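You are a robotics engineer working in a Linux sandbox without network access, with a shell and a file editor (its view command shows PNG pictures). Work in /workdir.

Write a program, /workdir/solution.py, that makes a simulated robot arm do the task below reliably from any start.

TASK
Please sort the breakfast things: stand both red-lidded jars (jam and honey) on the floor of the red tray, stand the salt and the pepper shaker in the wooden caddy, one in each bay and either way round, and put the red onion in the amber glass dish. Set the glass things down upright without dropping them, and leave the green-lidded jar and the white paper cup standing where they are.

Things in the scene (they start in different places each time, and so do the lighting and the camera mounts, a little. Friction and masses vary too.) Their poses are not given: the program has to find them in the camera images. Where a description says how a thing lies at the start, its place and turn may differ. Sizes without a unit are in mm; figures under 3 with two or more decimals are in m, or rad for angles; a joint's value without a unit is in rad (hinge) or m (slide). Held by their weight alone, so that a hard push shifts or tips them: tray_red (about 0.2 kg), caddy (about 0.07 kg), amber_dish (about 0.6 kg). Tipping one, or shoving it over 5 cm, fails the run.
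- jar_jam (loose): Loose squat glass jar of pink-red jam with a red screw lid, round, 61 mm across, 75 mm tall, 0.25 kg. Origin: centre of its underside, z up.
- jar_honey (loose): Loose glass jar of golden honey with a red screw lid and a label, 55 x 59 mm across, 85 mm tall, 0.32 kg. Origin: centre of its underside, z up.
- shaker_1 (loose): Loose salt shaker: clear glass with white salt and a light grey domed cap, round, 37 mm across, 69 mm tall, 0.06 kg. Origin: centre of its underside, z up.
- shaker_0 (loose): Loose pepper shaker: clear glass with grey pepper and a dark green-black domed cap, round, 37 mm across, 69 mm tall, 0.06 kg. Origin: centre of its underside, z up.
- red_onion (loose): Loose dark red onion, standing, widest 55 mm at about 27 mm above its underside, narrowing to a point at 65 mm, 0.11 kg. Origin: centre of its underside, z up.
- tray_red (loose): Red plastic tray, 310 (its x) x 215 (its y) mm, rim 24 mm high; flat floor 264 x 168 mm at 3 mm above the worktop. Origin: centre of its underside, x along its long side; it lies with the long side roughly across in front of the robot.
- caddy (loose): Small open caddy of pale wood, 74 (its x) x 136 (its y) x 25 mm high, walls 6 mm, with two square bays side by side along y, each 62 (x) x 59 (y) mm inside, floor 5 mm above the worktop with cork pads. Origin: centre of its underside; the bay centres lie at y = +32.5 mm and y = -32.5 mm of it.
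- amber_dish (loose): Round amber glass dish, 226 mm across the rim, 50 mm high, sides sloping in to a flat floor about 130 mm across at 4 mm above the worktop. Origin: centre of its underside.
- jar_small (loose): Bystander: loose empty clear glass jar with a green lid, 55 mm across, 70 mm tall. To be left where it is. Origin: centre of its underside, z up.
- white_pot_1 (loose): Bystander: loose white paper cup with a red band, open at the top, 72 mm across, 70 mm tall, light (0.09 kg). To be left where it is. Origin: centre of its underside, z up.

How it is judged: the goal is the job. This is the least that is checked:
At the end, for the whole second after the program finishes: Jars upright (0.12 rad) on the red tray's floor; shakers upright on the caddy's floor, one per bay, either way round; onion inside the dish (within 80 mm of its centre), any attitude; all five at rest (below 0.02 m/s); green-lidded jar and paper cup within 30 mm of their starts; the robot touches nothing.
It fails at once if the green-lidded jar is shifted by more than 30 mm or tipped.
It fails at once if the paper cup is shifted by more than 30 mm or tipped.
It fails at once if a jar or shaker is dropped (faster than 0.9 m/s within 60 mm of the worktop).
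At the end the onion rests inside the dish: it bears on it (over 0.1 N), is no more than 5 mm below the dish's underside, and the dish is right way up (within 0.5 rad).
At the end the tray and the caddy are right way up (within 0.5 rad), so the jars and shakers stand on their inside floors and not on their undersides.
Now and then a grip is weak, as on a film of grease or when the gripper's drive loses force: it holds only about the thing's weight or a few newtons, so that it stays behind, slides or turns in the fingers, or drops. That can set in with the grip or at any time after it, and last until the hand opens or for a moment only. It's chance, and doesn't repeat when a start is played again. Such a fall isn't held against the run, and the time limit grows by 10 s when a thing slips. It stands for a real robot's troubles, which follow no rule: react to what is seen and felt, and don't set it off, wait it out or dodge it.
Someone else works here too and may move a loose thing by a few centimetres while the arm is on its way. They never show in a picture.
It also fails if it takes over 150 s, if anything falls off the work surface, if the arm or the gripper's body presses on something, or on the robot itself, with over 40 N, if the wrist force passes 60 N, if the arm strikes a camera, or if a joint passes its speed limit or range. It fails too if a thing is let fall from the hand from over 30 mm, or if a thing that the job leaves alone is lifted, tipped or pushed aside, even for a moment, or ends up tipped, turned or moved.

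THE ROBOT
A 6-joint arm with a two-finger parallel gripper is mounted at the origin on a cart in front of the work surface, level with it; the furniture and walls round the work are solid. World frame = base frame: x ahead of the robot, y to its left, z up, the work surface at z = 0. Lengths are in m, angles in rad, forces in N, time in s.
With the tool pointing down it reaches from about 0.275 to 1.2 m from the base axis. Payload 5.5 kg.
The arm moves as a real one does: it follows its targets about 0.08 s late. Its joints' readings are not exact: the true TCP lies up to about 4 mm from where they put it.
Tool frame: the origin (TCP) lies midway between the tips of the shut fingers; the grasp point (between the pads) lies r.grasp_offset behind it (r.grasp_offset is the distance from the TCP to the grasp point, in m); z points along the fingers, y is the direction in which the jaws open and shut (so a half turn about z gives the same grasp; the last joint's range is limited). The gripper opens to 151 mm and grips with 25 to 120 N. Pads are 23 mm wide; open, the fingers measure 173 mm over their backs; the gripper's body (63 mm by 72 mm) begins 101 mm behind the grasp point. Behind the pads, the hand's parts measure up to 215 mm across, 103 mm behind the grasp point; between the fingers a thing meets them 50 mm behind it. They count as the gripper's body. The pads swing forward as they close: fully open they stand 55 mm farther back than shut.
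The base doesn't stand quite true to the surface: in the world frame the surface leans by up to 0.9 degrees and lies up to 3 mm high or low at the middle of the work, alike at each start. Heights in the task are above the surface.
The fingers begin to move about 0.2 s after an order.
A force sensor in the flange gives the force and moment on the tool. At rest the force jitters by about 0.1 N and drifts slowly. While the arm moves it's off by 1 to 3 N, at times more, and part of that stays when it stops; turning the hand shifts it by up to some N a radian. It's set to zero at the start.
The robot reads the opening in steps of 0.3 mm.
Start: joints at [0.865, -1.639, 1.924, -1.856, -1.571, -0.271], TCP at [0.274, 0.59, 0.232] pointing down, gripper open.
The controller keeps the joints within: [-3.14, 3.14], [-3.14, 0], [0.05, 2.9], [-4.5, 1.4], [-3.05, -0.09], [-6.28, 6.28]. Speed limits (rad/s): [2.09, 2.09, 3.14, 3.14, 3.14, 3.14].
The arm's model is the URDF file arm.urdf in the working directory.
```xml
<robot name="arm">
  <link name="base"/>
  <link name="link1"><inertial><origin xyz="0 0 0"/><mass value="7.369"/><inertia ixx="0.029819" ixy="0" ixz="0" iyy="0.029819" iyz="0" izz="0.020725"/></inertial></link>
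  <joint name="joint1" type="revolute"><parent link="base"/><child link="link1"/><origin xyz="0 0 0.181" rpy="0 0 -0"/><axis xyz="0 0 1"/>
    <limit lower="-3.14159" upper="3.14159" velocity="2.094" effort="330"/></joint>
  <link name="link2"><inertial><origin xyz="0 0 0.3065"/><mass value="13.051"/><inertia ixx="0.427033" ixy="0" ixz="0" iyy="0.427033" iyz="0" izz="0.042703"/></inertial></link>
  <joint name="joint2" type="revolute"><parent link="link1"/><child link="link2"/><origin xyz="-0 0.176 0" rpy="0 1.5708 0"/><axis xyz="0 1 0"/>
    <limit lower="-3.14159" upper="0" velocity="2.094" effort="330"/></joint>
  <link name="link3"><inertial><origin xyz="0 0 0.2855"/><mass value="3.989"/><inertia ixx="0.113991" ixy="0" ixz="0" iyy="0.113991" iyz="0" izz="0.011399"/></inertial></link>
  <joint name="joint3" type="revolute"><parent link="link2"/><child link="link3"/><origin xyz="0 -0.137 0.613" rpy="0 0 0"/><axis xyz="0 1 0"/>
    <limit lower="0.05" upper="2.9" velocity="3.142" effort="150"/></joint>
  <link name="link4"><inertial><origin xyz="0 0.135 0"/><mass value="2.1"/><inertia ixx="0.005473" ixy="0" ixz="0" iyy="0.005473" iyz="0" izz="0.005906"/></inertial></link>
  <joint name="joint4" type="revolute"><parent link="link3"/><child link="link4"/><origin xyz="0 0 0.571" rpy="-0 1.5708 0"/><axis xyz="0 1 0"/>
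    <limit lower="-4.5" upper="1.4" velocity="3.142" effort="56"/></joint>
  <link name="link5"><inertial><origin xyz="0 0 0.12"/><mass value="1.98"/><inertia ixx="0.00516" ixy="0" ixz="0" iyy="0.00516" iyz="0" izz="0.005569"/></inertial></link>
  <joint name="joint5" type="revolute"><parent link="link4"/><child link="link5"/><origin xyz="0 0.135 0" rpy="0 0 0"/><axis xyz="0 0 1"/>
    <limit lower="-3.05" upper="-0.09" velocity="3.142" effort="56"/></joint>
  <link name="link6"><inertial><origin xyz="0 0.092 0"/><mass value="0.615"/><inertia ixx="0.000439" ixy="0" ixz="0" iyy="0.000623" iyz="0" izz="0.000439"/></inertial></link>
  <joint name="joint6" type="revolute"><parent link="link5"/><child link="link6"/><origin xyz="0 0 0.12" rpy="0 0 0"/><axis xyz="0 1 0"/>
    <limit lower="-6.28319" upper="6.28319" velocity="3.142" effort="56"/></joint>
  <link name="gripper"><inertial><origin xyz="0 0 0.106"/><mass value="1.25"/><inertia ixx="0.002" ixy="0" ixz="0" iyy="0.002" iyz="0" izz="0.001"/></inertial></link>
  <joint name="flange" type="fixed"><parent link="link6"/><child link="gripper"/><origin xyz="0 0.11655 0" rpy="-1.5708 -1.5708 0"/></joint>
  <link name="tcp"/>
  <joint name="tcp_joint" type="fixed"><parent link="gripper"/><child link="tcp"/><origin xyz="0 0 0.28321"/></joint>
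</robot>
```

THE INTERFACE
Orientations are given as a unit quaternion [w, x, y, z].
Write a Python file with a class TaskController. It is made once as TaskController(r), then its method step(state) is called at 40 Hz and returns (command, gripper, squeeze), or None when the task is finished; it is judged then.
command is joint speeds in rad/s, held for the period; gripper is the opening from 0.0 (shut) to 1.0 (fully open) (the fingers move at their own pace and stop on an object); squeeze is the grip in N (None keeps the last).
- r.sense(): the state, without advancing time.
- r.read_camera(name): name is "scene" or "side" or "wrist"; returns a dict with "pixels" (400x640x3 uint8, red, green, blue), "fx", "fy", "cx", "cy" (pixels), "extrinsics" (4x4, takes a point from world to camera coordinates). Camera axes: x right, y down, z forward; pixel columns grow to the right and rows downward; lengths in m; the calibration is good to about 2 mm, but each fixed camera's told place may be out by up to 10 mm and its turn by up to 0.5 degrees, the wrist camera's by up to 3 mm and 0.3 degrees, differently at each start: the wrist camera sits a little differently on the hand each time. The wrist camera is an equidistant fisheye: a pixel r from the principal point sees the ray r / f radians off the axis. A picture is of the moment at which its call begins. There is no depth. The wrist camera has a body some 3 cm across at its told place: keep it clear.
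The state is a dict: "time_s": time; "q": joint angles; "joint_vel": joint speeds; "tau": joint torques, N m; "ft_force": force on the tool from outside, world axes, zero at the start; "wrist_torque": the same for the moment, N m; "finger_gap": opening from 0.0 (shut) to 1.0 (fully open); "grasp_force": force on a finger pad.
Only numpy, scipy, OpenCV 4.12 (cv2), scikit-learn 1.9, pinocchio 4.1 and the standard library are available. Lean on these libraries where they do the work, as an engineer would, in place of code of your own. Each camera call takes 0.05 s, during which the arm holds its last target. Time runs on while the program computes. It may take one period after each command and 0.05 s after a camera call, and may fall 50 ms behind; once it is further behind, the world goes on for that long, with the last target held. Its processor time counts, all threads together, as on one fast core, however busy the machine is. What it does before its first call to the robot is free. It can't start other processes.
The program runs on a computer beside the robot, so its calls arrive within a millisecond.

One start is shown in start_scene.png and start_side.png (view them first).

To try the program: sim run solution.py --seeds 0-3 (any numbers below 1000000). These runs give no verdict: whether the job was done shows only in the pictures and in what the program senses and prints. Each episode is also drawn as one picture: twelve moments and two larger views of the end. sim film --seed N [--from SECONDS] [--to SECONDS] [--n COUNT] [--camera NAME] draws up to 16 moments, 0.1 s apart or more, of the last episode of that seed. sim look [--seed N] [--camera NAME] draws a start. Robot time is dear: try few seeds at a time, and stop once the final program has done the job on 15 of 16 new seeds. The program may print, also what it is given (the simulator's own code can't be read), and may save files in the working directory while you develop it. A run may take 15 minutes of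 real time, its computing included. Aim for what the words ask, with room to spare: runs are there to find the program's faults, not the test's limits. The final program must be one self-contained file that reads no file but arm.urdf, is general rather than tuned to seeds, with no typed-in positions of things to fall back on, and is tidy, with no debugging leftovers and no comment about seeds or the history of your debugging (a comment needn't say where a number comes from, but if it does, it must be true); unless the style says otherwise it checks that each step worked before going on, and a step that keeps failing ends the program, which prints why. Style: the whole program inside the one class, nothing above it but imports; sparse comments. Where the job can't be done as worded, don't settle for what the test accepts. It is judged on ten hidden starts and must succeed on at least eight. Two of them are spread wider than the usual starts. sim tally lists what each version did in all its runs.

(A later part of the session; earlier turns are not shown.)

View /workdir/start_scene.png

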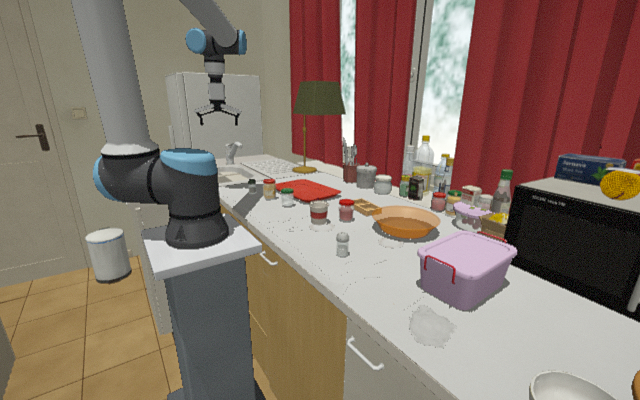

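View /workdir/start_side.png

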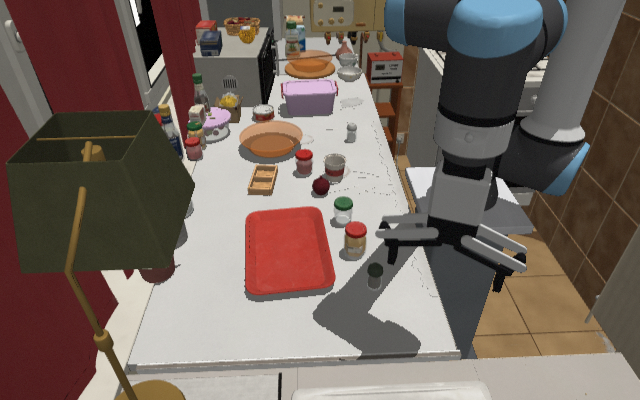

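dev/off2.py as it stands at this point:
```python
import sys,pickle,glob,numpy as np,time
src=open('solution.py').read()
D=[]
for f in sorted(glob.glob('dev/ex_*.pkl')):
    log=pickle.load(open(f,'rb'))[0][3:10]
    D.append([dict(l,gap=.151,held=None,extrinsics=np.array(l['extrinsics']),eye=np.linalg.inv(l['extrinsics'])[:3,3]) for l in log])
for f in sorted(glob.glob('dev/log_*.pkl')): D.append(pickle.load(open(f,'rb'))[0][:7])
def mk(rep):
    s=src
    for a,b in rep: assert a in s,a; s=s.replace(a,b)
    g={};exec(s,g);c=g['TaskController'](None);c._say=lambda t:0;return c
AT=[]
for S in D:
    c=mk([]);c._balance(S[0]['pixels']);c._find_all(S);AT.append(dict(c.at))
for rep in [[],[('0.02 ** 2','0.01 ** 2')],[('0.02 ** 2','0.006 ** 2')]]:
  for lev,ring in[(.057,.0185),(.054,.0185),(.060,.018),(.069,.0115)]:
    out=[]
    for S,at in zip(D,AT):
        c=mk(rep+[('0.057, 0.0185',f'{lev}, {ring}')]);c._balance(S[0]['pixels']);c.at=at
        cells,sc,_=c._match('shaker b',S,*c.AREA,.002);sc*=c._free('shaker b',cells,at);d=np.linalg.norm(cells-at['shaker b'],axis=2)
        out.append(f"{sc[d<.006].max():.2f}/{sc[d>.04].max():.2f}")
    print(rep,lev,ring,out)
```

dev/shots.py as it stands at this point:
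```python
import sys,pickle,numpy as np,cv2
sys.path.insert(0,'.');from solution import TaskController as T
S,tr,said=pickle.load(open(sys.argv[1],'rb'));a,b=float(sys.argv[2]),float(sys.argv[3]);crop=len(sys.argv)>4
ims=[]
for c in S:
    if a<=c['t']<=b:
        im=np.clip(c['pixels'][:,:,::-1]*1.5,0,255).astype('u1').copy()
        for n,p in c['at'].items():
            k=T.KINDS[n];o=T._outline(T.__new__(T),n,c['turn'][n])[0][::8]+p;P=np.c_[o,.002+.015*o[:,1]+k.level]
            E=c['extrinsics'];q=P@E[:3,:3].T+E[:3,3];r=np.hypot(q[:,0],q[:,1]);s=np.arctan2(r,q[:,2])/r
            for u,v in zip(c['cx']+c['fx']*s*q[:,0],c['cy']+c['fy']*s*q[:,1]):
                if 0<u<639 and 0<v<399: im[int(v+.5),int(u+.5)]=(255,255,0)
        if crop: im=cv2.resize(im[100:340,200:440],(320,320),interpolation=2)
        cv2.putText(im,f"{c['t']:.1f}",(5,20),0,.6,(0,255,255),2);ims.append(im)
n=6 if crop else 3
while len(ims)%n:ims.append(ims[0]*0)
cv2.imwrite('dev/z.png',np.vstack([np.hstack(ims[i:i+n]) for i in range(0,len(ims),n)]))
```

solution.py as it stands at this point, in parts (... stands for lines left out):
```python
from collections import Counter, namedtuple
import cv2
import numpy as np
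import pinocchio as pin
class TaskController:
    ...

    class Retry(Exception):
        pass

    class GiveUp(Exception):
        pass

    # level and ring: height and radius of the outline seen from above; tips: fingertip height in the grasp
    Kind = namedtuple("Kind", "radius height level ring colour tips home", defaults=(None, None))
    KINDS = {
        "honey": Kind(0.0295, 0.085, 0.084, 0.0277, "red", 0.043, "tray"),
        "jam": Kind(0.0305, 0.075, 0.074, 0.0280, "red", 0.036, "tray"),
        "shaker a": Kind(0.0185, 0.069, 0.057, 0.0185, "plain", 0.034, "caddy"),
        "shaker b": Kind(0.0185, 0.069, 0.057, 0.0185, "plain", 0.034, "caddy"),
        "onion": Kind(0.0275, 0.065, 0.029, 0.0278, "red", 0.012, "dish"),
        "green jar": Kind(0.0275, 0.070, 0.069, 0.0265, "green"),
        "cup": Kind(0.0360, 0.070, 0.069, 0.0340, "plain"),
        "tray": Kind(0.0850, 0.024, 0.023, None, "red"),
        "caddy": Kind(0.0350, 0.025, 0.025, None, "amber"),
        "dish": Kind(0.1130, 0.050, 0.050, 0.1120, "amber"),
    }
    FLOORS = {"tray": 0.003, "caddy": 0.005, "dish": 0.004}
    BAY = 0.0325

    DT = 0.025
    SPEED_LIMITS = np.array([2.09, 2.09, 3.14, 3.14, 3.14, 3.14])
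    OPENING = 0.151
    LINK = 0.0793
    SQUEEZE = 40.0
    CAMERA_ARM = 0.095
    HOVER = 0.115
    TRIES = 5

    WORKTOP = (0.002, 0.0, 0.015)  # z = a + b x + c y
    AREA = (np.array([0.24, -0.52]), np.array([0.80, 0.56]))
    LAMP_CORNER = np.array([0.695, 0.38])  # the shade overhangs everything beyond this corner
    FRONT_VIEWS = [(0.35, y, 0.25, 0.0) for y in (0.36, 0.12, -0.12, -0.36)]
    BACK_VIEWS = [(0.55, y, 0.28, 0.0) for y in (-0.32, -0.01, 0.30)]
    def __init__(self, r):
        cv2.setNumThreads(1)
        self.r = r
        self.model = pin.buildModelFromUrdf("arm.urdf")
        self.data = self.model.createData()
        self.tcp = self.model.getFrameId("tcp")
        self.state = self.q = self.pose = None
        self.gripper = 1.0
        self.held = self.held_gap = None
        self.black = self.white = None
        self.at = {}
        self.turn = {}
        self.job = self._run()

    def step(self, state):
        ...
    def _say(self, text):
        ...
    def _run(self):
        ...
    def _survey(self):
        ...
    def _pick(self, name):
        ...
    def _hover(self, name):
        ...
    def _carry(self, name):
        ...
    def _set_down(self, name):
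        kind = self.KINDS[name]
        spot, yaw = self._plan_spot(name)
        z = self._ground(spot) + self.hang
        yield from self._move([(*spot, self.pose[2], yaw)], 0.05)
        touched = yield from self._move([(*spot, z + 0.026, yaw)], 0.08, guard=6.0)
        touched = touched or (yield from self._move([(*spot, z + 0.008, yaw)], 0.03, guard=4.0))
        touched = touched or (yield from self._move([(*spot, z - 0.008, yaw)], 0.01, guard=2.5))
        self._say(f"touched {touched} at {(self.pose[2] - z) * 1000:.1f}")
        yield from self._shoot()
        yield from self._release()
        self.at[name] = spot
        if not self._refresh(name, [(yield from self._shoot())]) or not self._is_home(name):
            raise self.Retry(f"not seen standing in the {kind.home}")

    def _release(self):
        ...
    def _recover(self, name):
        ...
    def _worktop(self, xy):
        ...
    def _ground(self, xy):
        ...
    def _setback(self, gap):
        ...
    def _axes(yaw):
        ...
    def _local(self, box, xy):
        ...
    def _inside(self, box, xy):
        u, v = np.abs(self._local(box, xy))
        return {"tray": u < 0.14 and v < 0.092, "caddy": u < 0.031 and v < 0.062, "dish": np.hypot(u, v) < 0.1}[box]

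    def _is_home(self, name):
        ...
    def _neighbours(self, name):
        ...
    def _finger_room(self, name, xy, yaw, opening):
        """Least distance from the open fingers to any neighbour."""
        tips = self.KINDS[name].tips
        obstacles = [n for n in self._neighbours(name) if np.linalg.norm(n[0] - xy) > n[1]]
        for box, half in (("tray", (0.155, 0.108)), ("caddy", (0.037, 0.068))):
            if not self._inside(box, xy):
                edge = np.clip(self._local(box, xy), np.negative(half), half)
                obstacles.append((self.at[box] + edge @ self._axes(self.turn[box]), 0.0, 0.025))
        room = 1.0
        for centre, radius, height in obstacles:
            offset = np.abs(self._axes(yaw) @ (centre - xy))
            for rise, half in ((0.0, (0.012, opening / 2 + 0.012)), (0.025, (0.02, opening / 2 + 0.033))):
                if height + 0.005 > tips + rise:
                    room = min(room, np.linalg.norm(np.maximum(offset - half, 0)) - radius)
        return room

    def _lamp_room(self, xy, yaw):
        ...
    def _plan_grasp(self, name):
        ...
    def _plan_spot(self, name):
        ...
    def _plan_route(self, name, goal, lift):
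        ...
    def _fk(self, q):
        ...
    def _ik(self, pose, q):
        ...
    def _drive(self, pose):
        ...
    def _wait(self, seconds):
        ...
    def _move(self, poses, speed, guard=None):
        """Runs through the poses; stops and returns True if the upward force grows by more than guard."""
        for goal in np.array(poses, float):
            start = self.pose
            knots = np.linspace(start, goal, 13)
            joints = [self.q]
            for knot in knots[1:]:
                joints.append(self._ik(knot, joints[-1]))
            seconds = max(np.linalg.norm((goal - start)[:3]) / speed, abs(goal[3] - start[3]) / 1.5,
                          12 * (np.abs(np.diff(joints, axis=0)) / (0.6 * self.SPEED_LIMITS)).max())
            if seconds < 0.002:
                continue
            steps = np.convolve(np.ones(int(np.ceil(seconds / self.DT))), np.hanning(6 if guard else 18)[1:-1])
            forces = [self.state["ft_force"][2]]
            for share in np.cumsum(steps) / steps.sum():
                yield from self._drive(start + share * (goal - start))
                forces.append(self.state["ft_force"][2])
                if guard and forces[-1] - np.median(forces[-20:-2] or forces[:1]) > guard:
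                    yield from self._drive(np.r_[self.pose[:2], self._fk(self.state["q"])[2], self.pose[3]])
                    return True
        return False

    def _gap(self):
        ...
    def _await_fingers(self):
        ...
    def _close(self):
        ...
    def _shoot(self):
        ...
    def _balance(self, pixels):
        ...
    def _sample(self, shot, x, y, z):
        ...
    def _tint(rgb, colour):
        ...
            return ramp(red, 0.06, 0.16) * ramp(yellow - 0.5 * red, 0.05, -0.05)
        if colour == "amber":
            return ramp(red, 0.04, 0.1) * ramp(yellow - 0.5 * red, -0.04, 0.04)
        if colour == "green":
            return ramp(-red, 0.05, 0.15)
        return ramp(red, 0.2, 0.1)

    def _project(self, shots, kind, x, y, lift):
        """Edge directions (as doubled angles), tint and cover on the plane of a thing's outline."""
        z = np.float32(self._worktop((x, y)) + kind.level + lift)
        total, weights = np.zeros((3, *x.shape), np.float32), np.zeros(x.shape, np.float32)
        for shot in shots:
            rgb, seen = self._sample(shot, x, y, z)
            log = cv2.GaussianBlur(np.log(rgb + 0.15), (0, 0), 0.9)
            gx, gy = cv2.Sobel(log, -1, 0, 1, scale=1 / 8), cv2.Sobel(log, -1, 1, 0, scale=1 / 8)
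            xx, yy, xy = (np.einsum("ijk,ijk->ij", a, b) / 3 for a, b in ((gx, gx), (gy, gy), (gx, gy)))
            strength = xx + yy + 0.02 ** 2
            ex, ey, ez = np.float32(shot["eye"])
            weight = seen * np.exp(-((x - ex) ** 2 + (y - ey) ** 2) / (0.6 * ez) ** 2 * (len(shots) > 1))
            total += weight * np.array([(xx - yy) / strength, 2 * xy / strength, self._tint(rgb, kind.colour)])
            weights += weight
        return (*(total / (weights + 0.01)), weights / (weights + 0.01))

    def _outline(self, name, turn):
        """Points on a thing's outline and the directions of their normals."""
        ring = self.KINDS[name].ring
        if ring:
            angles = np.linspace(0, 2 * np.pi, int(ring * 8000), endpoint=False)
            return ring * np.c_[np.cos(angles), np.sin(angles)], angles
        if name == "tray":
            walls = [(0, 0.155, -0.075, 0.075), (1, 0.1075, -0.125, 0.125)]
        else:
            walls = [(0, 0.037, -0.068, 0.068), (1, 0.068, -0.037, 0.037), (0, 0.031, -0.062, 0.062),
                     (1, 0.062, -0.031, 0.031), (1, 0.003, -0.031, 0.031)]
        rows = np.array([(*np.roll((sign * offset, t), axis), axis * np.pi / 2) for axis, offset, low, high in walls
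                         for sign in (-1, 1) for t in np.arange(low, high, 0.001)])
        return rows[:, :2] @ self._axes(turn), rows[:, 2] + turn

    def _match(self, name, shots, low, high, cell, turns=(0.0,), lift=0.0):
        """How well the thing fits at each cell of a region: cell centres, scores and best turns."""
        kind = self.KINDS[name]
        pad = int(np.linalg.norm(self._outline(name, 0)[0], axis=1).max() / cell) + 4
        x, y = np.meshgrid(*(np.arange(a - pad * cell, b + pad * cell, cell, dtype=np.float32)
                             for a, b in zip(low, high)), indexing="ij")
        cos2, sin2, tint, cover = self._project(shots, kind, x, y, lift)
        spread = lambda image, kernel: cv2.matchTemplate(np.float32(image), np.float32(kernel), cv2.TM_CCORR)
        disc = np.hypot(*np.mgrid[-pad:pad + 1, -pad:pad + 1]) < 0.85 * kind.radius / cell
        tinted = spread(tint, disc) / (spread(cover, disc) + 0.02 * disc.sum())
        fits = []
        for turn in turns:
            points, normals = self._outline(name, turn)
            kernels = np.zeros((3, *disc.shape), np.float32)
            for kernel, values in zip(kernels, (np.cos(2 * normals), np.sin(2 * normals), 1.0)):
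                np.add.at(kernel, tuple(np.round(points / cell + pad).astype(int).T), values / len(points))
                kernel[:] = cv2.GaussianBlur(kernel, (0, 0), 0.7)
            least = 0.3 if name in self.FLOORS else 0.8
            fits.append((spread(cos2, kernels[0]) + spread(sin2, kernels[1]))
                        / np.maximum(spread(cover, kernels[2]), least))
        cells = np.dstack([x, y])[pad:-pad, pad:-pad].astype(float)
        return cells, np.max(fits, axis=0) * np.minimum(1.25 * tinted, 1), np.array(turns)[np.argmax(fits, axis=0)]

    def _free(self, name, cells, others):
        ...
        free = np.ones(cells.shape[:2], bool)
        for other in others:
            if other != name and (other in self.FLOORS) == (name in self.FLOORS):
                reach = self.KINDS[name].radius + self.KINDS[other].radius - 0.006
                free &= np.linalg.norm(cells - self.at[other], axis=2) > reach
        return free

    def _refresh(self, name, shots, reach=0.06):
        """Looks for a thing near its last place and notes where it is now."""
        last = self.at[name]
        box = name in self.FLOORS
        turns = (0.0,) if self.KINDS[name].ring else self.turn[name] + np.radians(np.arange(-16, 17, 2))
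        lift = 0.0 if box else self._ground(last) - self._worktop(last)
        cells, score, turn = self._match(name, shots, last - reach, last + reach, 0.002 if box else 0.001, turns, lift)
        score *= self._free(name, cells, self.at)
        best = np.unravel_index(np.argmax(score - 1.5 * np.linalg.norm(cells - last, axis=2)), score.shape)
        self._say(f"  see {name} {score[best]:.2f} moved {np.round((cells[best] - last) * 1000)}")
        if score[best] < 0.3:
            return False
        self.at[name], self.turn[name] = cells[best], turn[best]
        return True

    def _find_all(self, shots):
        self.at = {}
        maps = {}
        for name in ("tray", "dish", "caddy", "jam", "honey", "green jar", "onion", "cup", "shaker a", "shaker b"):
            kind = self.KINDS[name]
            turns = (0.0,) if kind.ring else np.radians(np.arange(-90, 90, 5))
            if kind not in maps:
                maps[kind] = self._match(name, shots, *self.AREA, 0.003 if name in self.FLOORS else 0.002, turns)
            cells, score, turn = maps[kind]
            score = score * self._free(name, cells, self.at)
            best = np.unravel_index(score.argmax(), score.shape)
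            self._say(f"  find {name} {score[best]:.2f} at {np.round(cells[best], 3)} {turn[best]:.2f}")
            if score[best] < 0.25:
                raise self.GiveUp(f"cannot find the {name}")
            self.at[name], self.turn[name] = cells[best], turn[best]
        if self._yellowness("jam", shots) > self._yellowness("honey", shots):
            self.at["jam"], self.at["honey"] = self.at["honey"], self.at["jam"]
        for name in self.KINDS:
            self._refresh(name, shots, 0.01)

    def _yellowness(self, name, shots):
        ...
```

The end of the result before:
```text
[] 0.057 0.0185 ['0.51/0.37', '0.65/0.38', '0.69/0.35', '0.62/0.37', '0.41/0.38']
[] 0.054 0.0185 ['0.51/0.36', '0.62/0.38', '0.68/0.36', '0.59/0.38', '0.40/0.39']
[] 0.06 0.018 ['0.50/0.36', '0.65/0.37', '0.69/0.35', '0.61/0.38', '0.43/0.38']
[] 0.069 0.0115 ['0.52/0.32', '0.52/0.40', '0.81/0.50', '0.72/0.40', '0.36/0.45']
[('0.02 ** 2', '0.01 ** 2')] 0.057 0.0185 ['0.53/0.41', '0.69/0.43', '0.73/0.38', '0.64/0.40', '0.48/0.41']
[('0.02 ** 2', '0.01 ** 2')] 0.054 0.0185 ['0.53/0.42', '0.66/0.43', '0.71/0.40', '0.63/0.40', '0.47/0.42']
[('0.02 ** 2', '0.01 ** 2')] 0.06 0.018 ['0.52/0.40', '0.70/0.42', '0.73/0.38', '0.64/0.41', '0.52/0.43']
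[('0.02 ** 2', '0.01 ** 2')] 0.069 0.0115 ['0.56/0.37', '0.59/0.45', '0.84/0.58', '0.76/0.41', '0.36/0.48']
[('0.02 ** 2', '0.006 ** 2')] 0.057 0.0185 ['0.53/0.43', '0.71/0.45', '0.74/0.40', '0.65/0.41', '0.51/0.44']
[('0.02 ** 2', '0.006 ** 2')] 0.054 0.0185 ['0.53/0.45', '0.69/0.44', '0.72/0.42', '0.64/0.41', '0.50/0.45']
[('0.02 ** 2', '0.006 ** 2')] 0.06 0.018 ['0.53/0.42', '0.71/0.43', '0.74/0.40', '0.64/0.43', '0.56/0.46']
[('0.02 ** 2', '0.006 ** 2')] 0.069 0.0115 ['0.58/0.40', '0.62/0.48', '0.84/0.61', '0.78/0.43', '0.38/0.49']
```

```bash
cd /workdir; python3 - <<'E'
exec(open('dev/off2.py').read().split('for rep in')[0])
import cv2
for eps in ('0.012','0.006'):
  res={}
  for S,at in zip(D,AT):
    M=[]
    for lev,ring in[(.055,.0185),(.062,.0175),(.066,.0145),(.069,.0115),(.069,.005)]:
        c=mk([('0.02 ** 2',eps+' ** 2'),('0.057, 0.0185',f'{lev}, {ring}')]);c._balance(S[0]['pixels']);c.at=at
        cells,sc,_=c._match('shaker b',S,*c.AREA,.002);M.append((sc*c._free('shaker b',cells,at))[:278,:538]);cells=cells[:278,:538]
    M=np.maximum(M,0);d=np.linalg.norm(cells-at['shaker b'],axis=2)
    for k,sc in {'0':M[0],'1':M[1],'2':M[2],'4':M[4],'03':(M[0]+M[3])/2,'013':(M[0]+M[1]+M[3])/3,'0123':M[:4].mean(0),'g0123':M[:4].prod(0)**.25,'all':M.mean(0),'g03':np.sqrt(M[0]*M[3])}.items():
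        res.setdefault(k,[]).append(f"{sc[d<.006].max():.2f}/{sc[d>.04].max():.2f}{cells[d>.04][sc[d>.04].argmax()].round(2)}")
  for k,v in res.items():print(eps,k,*v)
E
```

```text
0.012 0 0.54/0.41[ 0.47 -0.35] 0.66/0.40[0.62 0.4 ] 0.71/0.39[ 0.68 -0.01] 0.62/0.39[0.29 0.47] 0.45/0.41[ 0.76 -0.51]
0.012 1 0.48/0.39[0.32 0.24] 0.69/0.40[0.62 0.39] 0.71/0.38[0.68 0.  ] 0.65/0.43[0.76 0.31] 0.51/0.41[0.78 0.54]
0.012 2 0.56/0.35[ 0.4  -0.19] 0.63/0.39[0.62 0.39] 0.75/0.39[ 0.67 -0.05] 0.68/0.45[0.79 0.16] 0.54/0.39[ 0.76 -0.51]
0.012 4 0.21/0.33[ 0.6  -0.13] 0.13/0.36[ 0.6 -0.5] 0.23/0.48[0.67 0.02] 0.25/0.44[ 0.79 -0.37] 0.20/0.48[ 0.79 -0.37]
0.012 03 0.54/0.32[0.32 0.24] 0.59/0.32[ 0.61 -0.52] 0.77/0.32[ 0.61 -0.52] 0.67/0.35[0.3  0.47] 0.41/0.36[ 0.75 -0.52]
0.012 013 0.52/0.34[0.32 0.24] 0.61/0.32[0.62 0.39] 0.74/0.33[ 0.68 -0.01] 0.66/0.36[0.3  0.47] 0.42/0.35[ 0.74 -0.52]
0.012 0123 0.51/0.33[0.32 0.24] 0.61/0.31[0.62 0.39] 0.74/0.31[ 0.67 -0.05] 0.66/0.37[0.3  0.47] 0.44/0.36[ 0.74 -0.52]
0.012 g0123 0.51/0.33[0.32 0.24] 0.61/0.30[0.62 0.39] 0.74/0.31[ 0.67 -0.05] 0.66/0.37[0.3  0.47] 0.43/0.36[ 0.74 -0.52]
0.012 all 0.42/0.27[0.32 0.24] 0.49/0.27[0.61 0.39] 0.63/0.30[ 0.67 -0.05] 0.55/0.32[0.3  0.47] 0.38/0.29[ 0.74 -0.52]
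0.012 g03 0.54/0.32[0.32 0.24] 0.59/0.30[ 0.61 -0.52] 0.77/0.32[ 0.68 -0.01] 0.67/0.35[0.3  0.47] 0.40/0.36[ 0.75 -0.52]
0.006 0 0.54/0.45[ 0.47 -0.35] 0.70/0.42[0.62 0.4 ] 0.73/0.42[ 0.68 -0.01] 0.64/0.41[0.29 0.47] 0.50/0.44[0.79 0.55]
0.006 1 0.51/0.41[0.32 0.24] 0.72/0.42[0.62 0.39] 0.74/0.40[ 0.68 -0.  ] 0.66/0.44[0.76 0.31] 0.57/0.44[0.78 0.54]
0.006 2 0.59/0.36[ 0.39 -0.19] 0.67/0.41[0.62 0.39] 0.77/0.42[ 0.67 -0.05] 0.70/0.46[0.75 0.31] 0.57/0.41[0.75 0.55]
0.006 4 0.24/0.37[ 0.62 -0.52] 0.14/0.38[0.61 0.39] 0.24/0.52[0.67 0.02] 0.28/0.45[ 0.31 -0.46] 0.25/0.49[ 0.79 -0.37]
0.006 03 0.55/0.35[0.32 0.24] 0.62/0.35[ 0.61 -0.52] 0.78/0.35[ 0.61 -0.52] 0.69/0.36[0.76 0.31] 0.43/0.37[ 0.74 -0.52]
0.006 013 0.53/0.36[0.32 0.24] 0.64/0.34[0.62 0.39] 0.75/0.35[ 0.68 -0.01] 0.68/0.38[0.76 0.31] 0.45/0.36[ 0.74 -0.52]
0.006 0123 0.53/0.36[0.32 0.24] 0.65/0.33[0.62 0.39] 0.75/0.33[ 0.67 -0.05] 0.68/0.40[0.76 0.31] 0.47/0.36[ 0.74 -0.52]
0.006 g0123 0.52/0.35[0.32 0.24] 0.64/0.32[0.62 0.39] 0.75/0.32[ 0.67 -0.05] 0.67/0.39[0.76 0.31] 0.46/0.36[ 0.74 -0.52]
0.006 all 0.44/0.30[ 0.38 -0.32] 0.52/0.29[0.61 0.39] 0.64/0.32[ 0.67 -0.05] 0.57/0.33[0.3  0.47] 0.41/0.29[ 0.74 -0.52]
0.006 g03 0.55/0.34[0.32 0.24] 0.62/0.32[ 0.61 -0.52] 0.78/0.34[ 0.68 -0.01] 0.68/0.35[0.76 0.31] 0.42/0.37[ 0.74 -0.52]
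```

```bash
cd /workdir; python3 - <<'E'
s=open('solution.py').read()
a=s.index('    # level and ring');b=s.index('    FLOORS =')
s=s[:a]+'''    # outlines: (height, radius) of the edges seen from above; tips: height of the fingertips in the grasp
    Kind = namedtuple("Kind", "radius height outlines colour tips home", defaults=(None, None))
    DOME = ((0.055, 0.0185), (0.062, 0.0175), (0.066, 0.0145))
    KINDS = {
        "honey": Kind(0.0295, 0.085, ((0.084, 0.0277),), "red", 0.043, "tray"),
        "jam": Kind(0.0305, 0.075, ((0.074, 0.028),), "red", 0.036, "tray"),
        "shaker a": Kind(0.0185, 0.069, DOME, "plain", 0.034, "caddy"),
        "shaker b": Kind(0.0185, 0.069, DOME, "plain", 0.034, "caddy"),
        "onion": Kind(0.0275, 0.065, ((0.029, 0.0278),), "red", 0.012, "dish"),
        "green jar": Kind(0.0275, 0.070, ((0.069, 0.0265),), "green"),
        "cup": Kind(0.036, 0.070, ((0.069, 0.034),), "plain"),
        "tray": Kind(0.085, 0.024, ((0.023, None),), "red"),
        "caddy": Kind(0.035, 0.025, ((0.025, None),), "amber"),
        "dish": Kind(0.113, 0.050, ((0.050, 0.112),), "amber"),
    }
'''+s[b:]
s=s.replace('def _project(self, shots, kind, x, y, lift):','def _project(self, shots, colour, x, y, level):').replace('+ kind.level + lift)','+ level)').replace('self._tint(rgb, kind.colour)','self._tint(rgb, colour)').replace('0.02 ** 2','0.008 ** 2')
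s=s.replace('''    def _outline(self, name, turn):
        """Points on a thing's outline and the directions of their normals."""
        ring = self.KINDS[name].ring
''','''    def _outline(self, name, ring, turn):
        """Points on a thing's outline and the directions of their normals."""
''')
a=s.index('        pad = int(');b=s.index('    def _refresh')
s=s[:a]+'''        pad = int(np.linalg.norm(self._outline(name, kind.outlines[0][1], 0)[0], axis=1).max() / cell) + 4
        x, y = np.meshgrid(*(np.arange(a - pad * cell, b + pad * cell, cell, dtype=np.float32)
                             for a, b in zip(low, high)), indexing="ij")
        disc = np.hypot(*np.mgrid[-pad:pad + 1, -pad:pad + 1]) < 0.85 * kind.radius / cell
        least = 0.3 if name in self.FLOORS else 0.8
        fits = np.zeros((len(turns), x.shape[0] - 2 * pad, x.shape[1] - 2 * pad), np.float32)
        for level, ring in kind.outlines:
            cos2, sin2, tint, cover = self._project(shots, kind.colour, x, y, level + lift)
            tinted = np.minimum(1.25 * self._correlate(tint, disc) / self._correlate(cover + 0.02, disc), 1)
            for fit, turn in zip(fits, turns):
                points, normals = self._outline(name, ring, turn)
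                kernels = np.zeros((3, *disc.shape), np.float32)
                for kernel, values in zip(kernels, (np.cos(2 * normals), np.sin(2 * normals), 1.0)):
                    np.add.at(kernel, tuple(np.round(points / cell + pad).astype(int).T), values / len(points))
                    kernel[:] = cv2.GaussianBlur(kernel, (0, 0), 0.7)
                along, across, seen = map(self._correlate, (cos2, sin2, cover), kernels)
                fit += tinted * (along + across) / np.maximum(seen, least) / len(kind.outlines)
        cells = np.dstack([x, y])[pad:-pad, pad:-pad].astype(float)
        return cells, fits.max(axis=0), np.array(turns)[fits.argmax(axis=0)]

    @staticmethod
    def _correlate(image, kernel):
        return cv2.matchTemplate(np.float32(image), np.float32(kernel), cv2.TM_CCORR)

    def _free(self, name, cells):
        """Cells where the thing would not overlap another."""
        free = np.ones(cells.shape[:2], bool)
        for other, place in self.at.items():
            if other != name and (other in self.FLOORS) == (name in self.FLOORS):
                reach = self.KINDS[name].radius + self.KINDS[other].radius - 0.006
                free &= np.linalg.norm(cells - place, axis=2) > reach
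        return free

'''+s[b:]
s=s.replace('self._free(name, cells, self.at)','self._free(name, cells)')
s=s.replace('(0.0,) if self.KINDS[name].ring else self.turn[name] + np.radians(np.arange(-16, 17, 2))','self.turn[name] + np.radians(np.arange(-16, 17, 2)) if name in ("tray", "caddy") else (0.0,)')
s=s.replace('(0.0,) if kind.ring else np.radians(np.arange(-90, 90, 5))','np.radians(np.arange(-90, 90, 5)) if name in ("tray", "caddy") else (0.0,)')
s=s.replace('''        u, v = np.abs(self._local(box, xy))
        return {"tray": u < 0.14 and v < 0.092, "caddy": u < 0.031 and v < 0.062, "dish": np.hypot(u, v) < 0.1}[box]
''','''        local = np.abs(self._local(box, xy))
        if box == "dish":
            return np.linalg.norm(local, axis=-1) < self.KINDS[box].radius
        return np.all(local < self.HALF_SIZES[box], axis=-1)
''').replace('    BAY =','    HALF_SIZES = {"tray": (0.155, 0.1075), "caddy": (0.037, 0.068)}\n    BAY =').replace('(("tray", (0.155, 0.108)), ("caddy", (0.037, 0.068)))','self.HALF_SIZES.items()')
s=s.replace('''            best = np.unravel_index(score.argmax(), score.shape)
''','''            if name not in self.FLOORS and self.first:
                score *= (cells[..., 0] < 0.66) & ~np.any([self._inside(box, cells) for box in self.FLOORS], axis=0)
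            best = np.unravel_index(score.argmax(), score.shape)
''').replace('        self.at = {}\n        maps','        self.first = not self.at\n        self.at = {}\n        maps')
s=s.replace('SQUEEZE = 40.0','SQUEEZE = 30.0')
s=s.replace('''        touched = touched or (yield from self._move([(*spot, z + 0.008, yaw)], 0.03, guard=4.0))
        touched = touched or (yield from self._move([(*spot, z - 0.008, yaw)], 0.01, guard=2.5))''','''        touched = touched or (yield from self._move([(*spot, z + 0.003, yaw)], 0.012, guard=2.5))
        touched = touched or (yield from self._move([(*spot, z - 0.004, yaw)], 0.005, guard=2.0))''').replace('z + 0.026, yaw)], 0.08, guard=6.0','z + 0.026, yaw)], 0.05, guard=4.0')
s=s.replace('self._fk(self.state["q"])[2], self.pose[3]]','self._fk(self.state["q"])[2] + 0.0005, self.pose[3]]')
open('solution.py','w').write(s)
s=open('dev/shots.py').read().replace("n,c['turn']","n,k.outlines[0][1],c['turn']").replace('k.level','k.outlines[0][0]');open('dev/shots.py','w').write(s)
E
mkdir -p dev/old; mv dev/log_* dev/old; cat solution.py dev/tail.py > dev/t.py; sim run dev/t.py --seeds 20,22
```

```text
seed 20: ran (82.77 s, 2.94 s of it while the program computed)
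  peaks (forces smoothed over 0.04 s; joint_speed as a share of its limit): {'wrist_N': 11.92, 'joint_speed': 0.57}; upsets: ['jar_jam was moved 26 mm at 1.9 s']
  printed:
       9.1 s    find tray 0.96 at [0.6   0.218] -1.57
       9.1 s    find dish 0.94 at [ 0.597 -0.319] 0.00
       9.1 s    find caddy 0.73 at [ 0.6   -0.052] -0.26
       9.1 s    find jam 0.85 at [ 0.384 -0.366] 0.00
       9.1 s    find honey 0.53 at [0.376 0.182] 0.00
       9.1 s    find green jar 0.88 at [ 0.404 -0.08 ] 0.00
       9.1 s    find onion 0.93 at [ 0.39  -0.182] 0.00
       9.1 s    find cup 0.73 at [0.432 0.06 ] 0.00
       9.1 s    find shaker a 0.70 at [0.526 0.002] 0.00
       9.1 s    find shaker b 0.51 at [0.416 0.386] 0.00
       9.1 s    see honey 0.88 moved [2. 3.]
       9.1 s    see jam 0.53 moved [-2.  3.]
       9.1 s    see shaker a 0.66 moved [0. 0.]
       9.1 s    see shaker b 0.53 moved [0. 0.]
       9.1 s    see onion 0.91 moved [ 1. -0.]
       9.1 s    see green jar 0.88 moved [-0.  1.]
       9.1 s    see cup 0.71 moved [ 4. -3.]
       9.1 s    see tray 0.95 moved [0. 0.]
       9.1 s    see caddy 0.75 moved [-0. -2.]
       9.1 s    see dish 0.95 moved [ 0. -2.]
      13.9 s    see honey 0.94 moved [ 2. -1.]
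      15.8 s    see honey 0.93 moved [ 1. -0.]
      22.0 s    see tray 0.96 moved [0. 2.]
      27.0 s  touched True at 0.6
      28.7 s    see honey 0.59 moved [ 3. -4.]
      28.7 s  honey is in the tray
      30.1 s    see jam 0.94 moved [2. 2.]
      32.0 s    see jam 0.91 moved [-2.  0.]
      36.8 s    see tray 0.97 moved [0. 0.]
      40.0 s  touched True at 1.3
      41.9 s    see jam 0.81 moved [-2. -2.]
      41.9 s  jam is in the tray
      43.4 s    see shaker a 0.74 moved [1. 1.]
      45.3 s    see shaker a 0.72 moved [1. 0.]
      49.8 s    see caddy 0.53 moved [10. 26.]
      51.1 s    see caddy 0.30 moved [-6. 14.]
      51.1 s  the caddy is hard to make out; keeping its last place
      52.3 s  touched True at 20.9
      54.0 s    see shaker a 0.42 moved [8. 0.]
      54.0 s  shaker a is in the caddy
      55.9 s    see shaker b 0.58 moved [ 6. -0.]
      57.8 s    see shaker b 0.53 moved [-0.  1.]
      63.6 s    see caddy 0.25 moved [  0. -30.]
      63.6 s  the caddy is hard to make out; keeping its last place
      64.9 s  touched True at 20.6
      66.6 s    see shaker b 0.63 moved [-1. -7.]
      66.6 s  shaker b is in the caddy
      67.9 s    see onion 0.97 moved [ 3. -1.]
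      70.2 s    see onion 0.90 moved [ 1. -0.]
      75.1 s    see dish 0.96 moved [4. 0.]
      79.1 s  touched True at 1.4
      81.0 s    see onion 0.98 moved [ 1. -0.]
      81.0 s  onion is in the dish
      81.4 s  all five things are in place
    log dev/log_99700.pkl
seed 22: ran (98.94 s, 3.07 s of it while the program computed)
  peaks (forces smoothed over 0.04 s; joint_speed as a share of its limit): {'wrist_N': 12.41, 'joint_speed': 0.57}
  printed:
       9.1 s    find tray 0.97 at [ 0.624 -0.331] -1.57
       9.1 s    find dish 0.96 at [0.594 0.302] 0.00
       9.1 s    find caddy 0.75 at [ 0.639 -0.007] -0.44
       9.1 s    find jam 0.89 at [0.406 0.128] 0.00
       9.1 s    find honey 0.88 at [0.366 0.344] 0.00
       9.1 s    find green jar 0.89 at [ 0.346 -0.194] 0.00
       9.1 s    find onion 0.93 at [0.428 0.284] 0.00
       9.1 s    find cup 0.82 at [ 0.458 -0.142] 0.00
       9.1 s    find shaker a 0.80 at [ 0.436 -0.344] 0.00
       9.1 s    find shaker b 0.63 at [ 0.43  -0.004] 0.00
       9.1 s    see honey 0.87 moved [0. 0.]
       9.1 s    see jam 0.87 moved [-0. -1.]
       9.1 s    see shaker a 0.77 moved [-1.  0.]
       9.1 s    see shaker b 0.71 moved [0. 0.]
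       9.1 s    see onion 0.90 moved [0. 1.]
       9.1 s    see green jar 0.87 moved [1. 0.]
       9.1 s    see cup 0.74 moved [ 1. -3.]
       9.1 s    see tray 0.98 moved [0. 2.]
       9.1 s    see caddy 0.78 moved [-0. -0.]
       9.1 s    see dish 0.96 moved [ 2. -2.]
      12.6 s    see honey 0.94 moved [1. 1.]
      14.5 s    see honey 0.93 moved [-0. -0.]
      21.2 s    see tray 0.99 moved [0. 0.]
      25.0 s  touched True at 3.4
      26.8 s    see honey 0.76 moved [-2. -3.]
      26.8 s  honey is in the tray
      28.8 s    see jam 0.96 moved [1. 1.]
      30.7 s    see jam 0.92 moved [0. 0.]
      37.0 s    see tray 0.99 moved [0. 0.]
      41.3 s  touched True at 1.3
      43.1 s    see jam 0.82 moved [-2. -2.]
      43.1 s  jam is in the tray
      44.4 s    see shaker a 0.78 moved [ 1. -2.]
      46.3 s    see shaker a 0.73 moved [-0.  2.]
      51.5 s    see caddy 0.79 moved [4. 2.]
      55.3 s  touched True at 0.9
      57.1 s    see shaker a 0.75 moved [ 1. -3.]
      57.1 s  shaker a is in the caddy
      58.3 s    see shaker b 0.81 moved [ 2. -1.]
      60.2 s    see shaker b 0.73 moved [1. 1.]
      64.9 s    see caddy 0.35 moved [-6. 12.]
      66.2 s    see caddy 0.28 moved [ 20. -10.]
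      66.2 s  the caddy is hard to make out; keeping its last place
      67.5 s  touched True at 20.4
      69.2 s    see shaker b 0.59 moved [0. 6.]
      69.2 s  shaker b is in the caddy
      70.1 s    see shaker a 0.67 moved [ -5. -11.]
      70.8 s    see shaker a 0.74 moved [0. 1.]
      72.6 s    see shaker a 0.66 moved [1. 0.]
      76.3 s    see caddy 0.42 moved [  8. -14.]
      77.6 s    see caddy 0.43 moved [-0. -0.]
      80.9 s  touched True at 0.9
      82.7 s    see shaker a 0.74 moved [ 1. -1.]
      82.7 s  shaker a is in the caddy
      84.5 s    see onion 0.95 moved [2. 0.]
      86.8 s    see onion 0.89 moved [-1.  1.]
      91.3 s    see dish 0.96 moved [0. 2.]
      95.2 s  touched True at 1.4
      97.2 s    see onion 0.99 moved [ 0. -3.]
      97.2 s  onion is in the dish
      97.6 s  all five things are in place
    log dev/log_1502.pkl
seed 20 drawn, picture: /workdir/pics/film_7_20.png
seed 22 drawn, picture: /workdir/pics/film_7_22.png
2 run
```

```bash
cd /workdir; python3 dev/shots.py dev/log_99700.pkl 43 68
```

View /workdir/dev/z.png

View /workdir/pics/film_7_22.png

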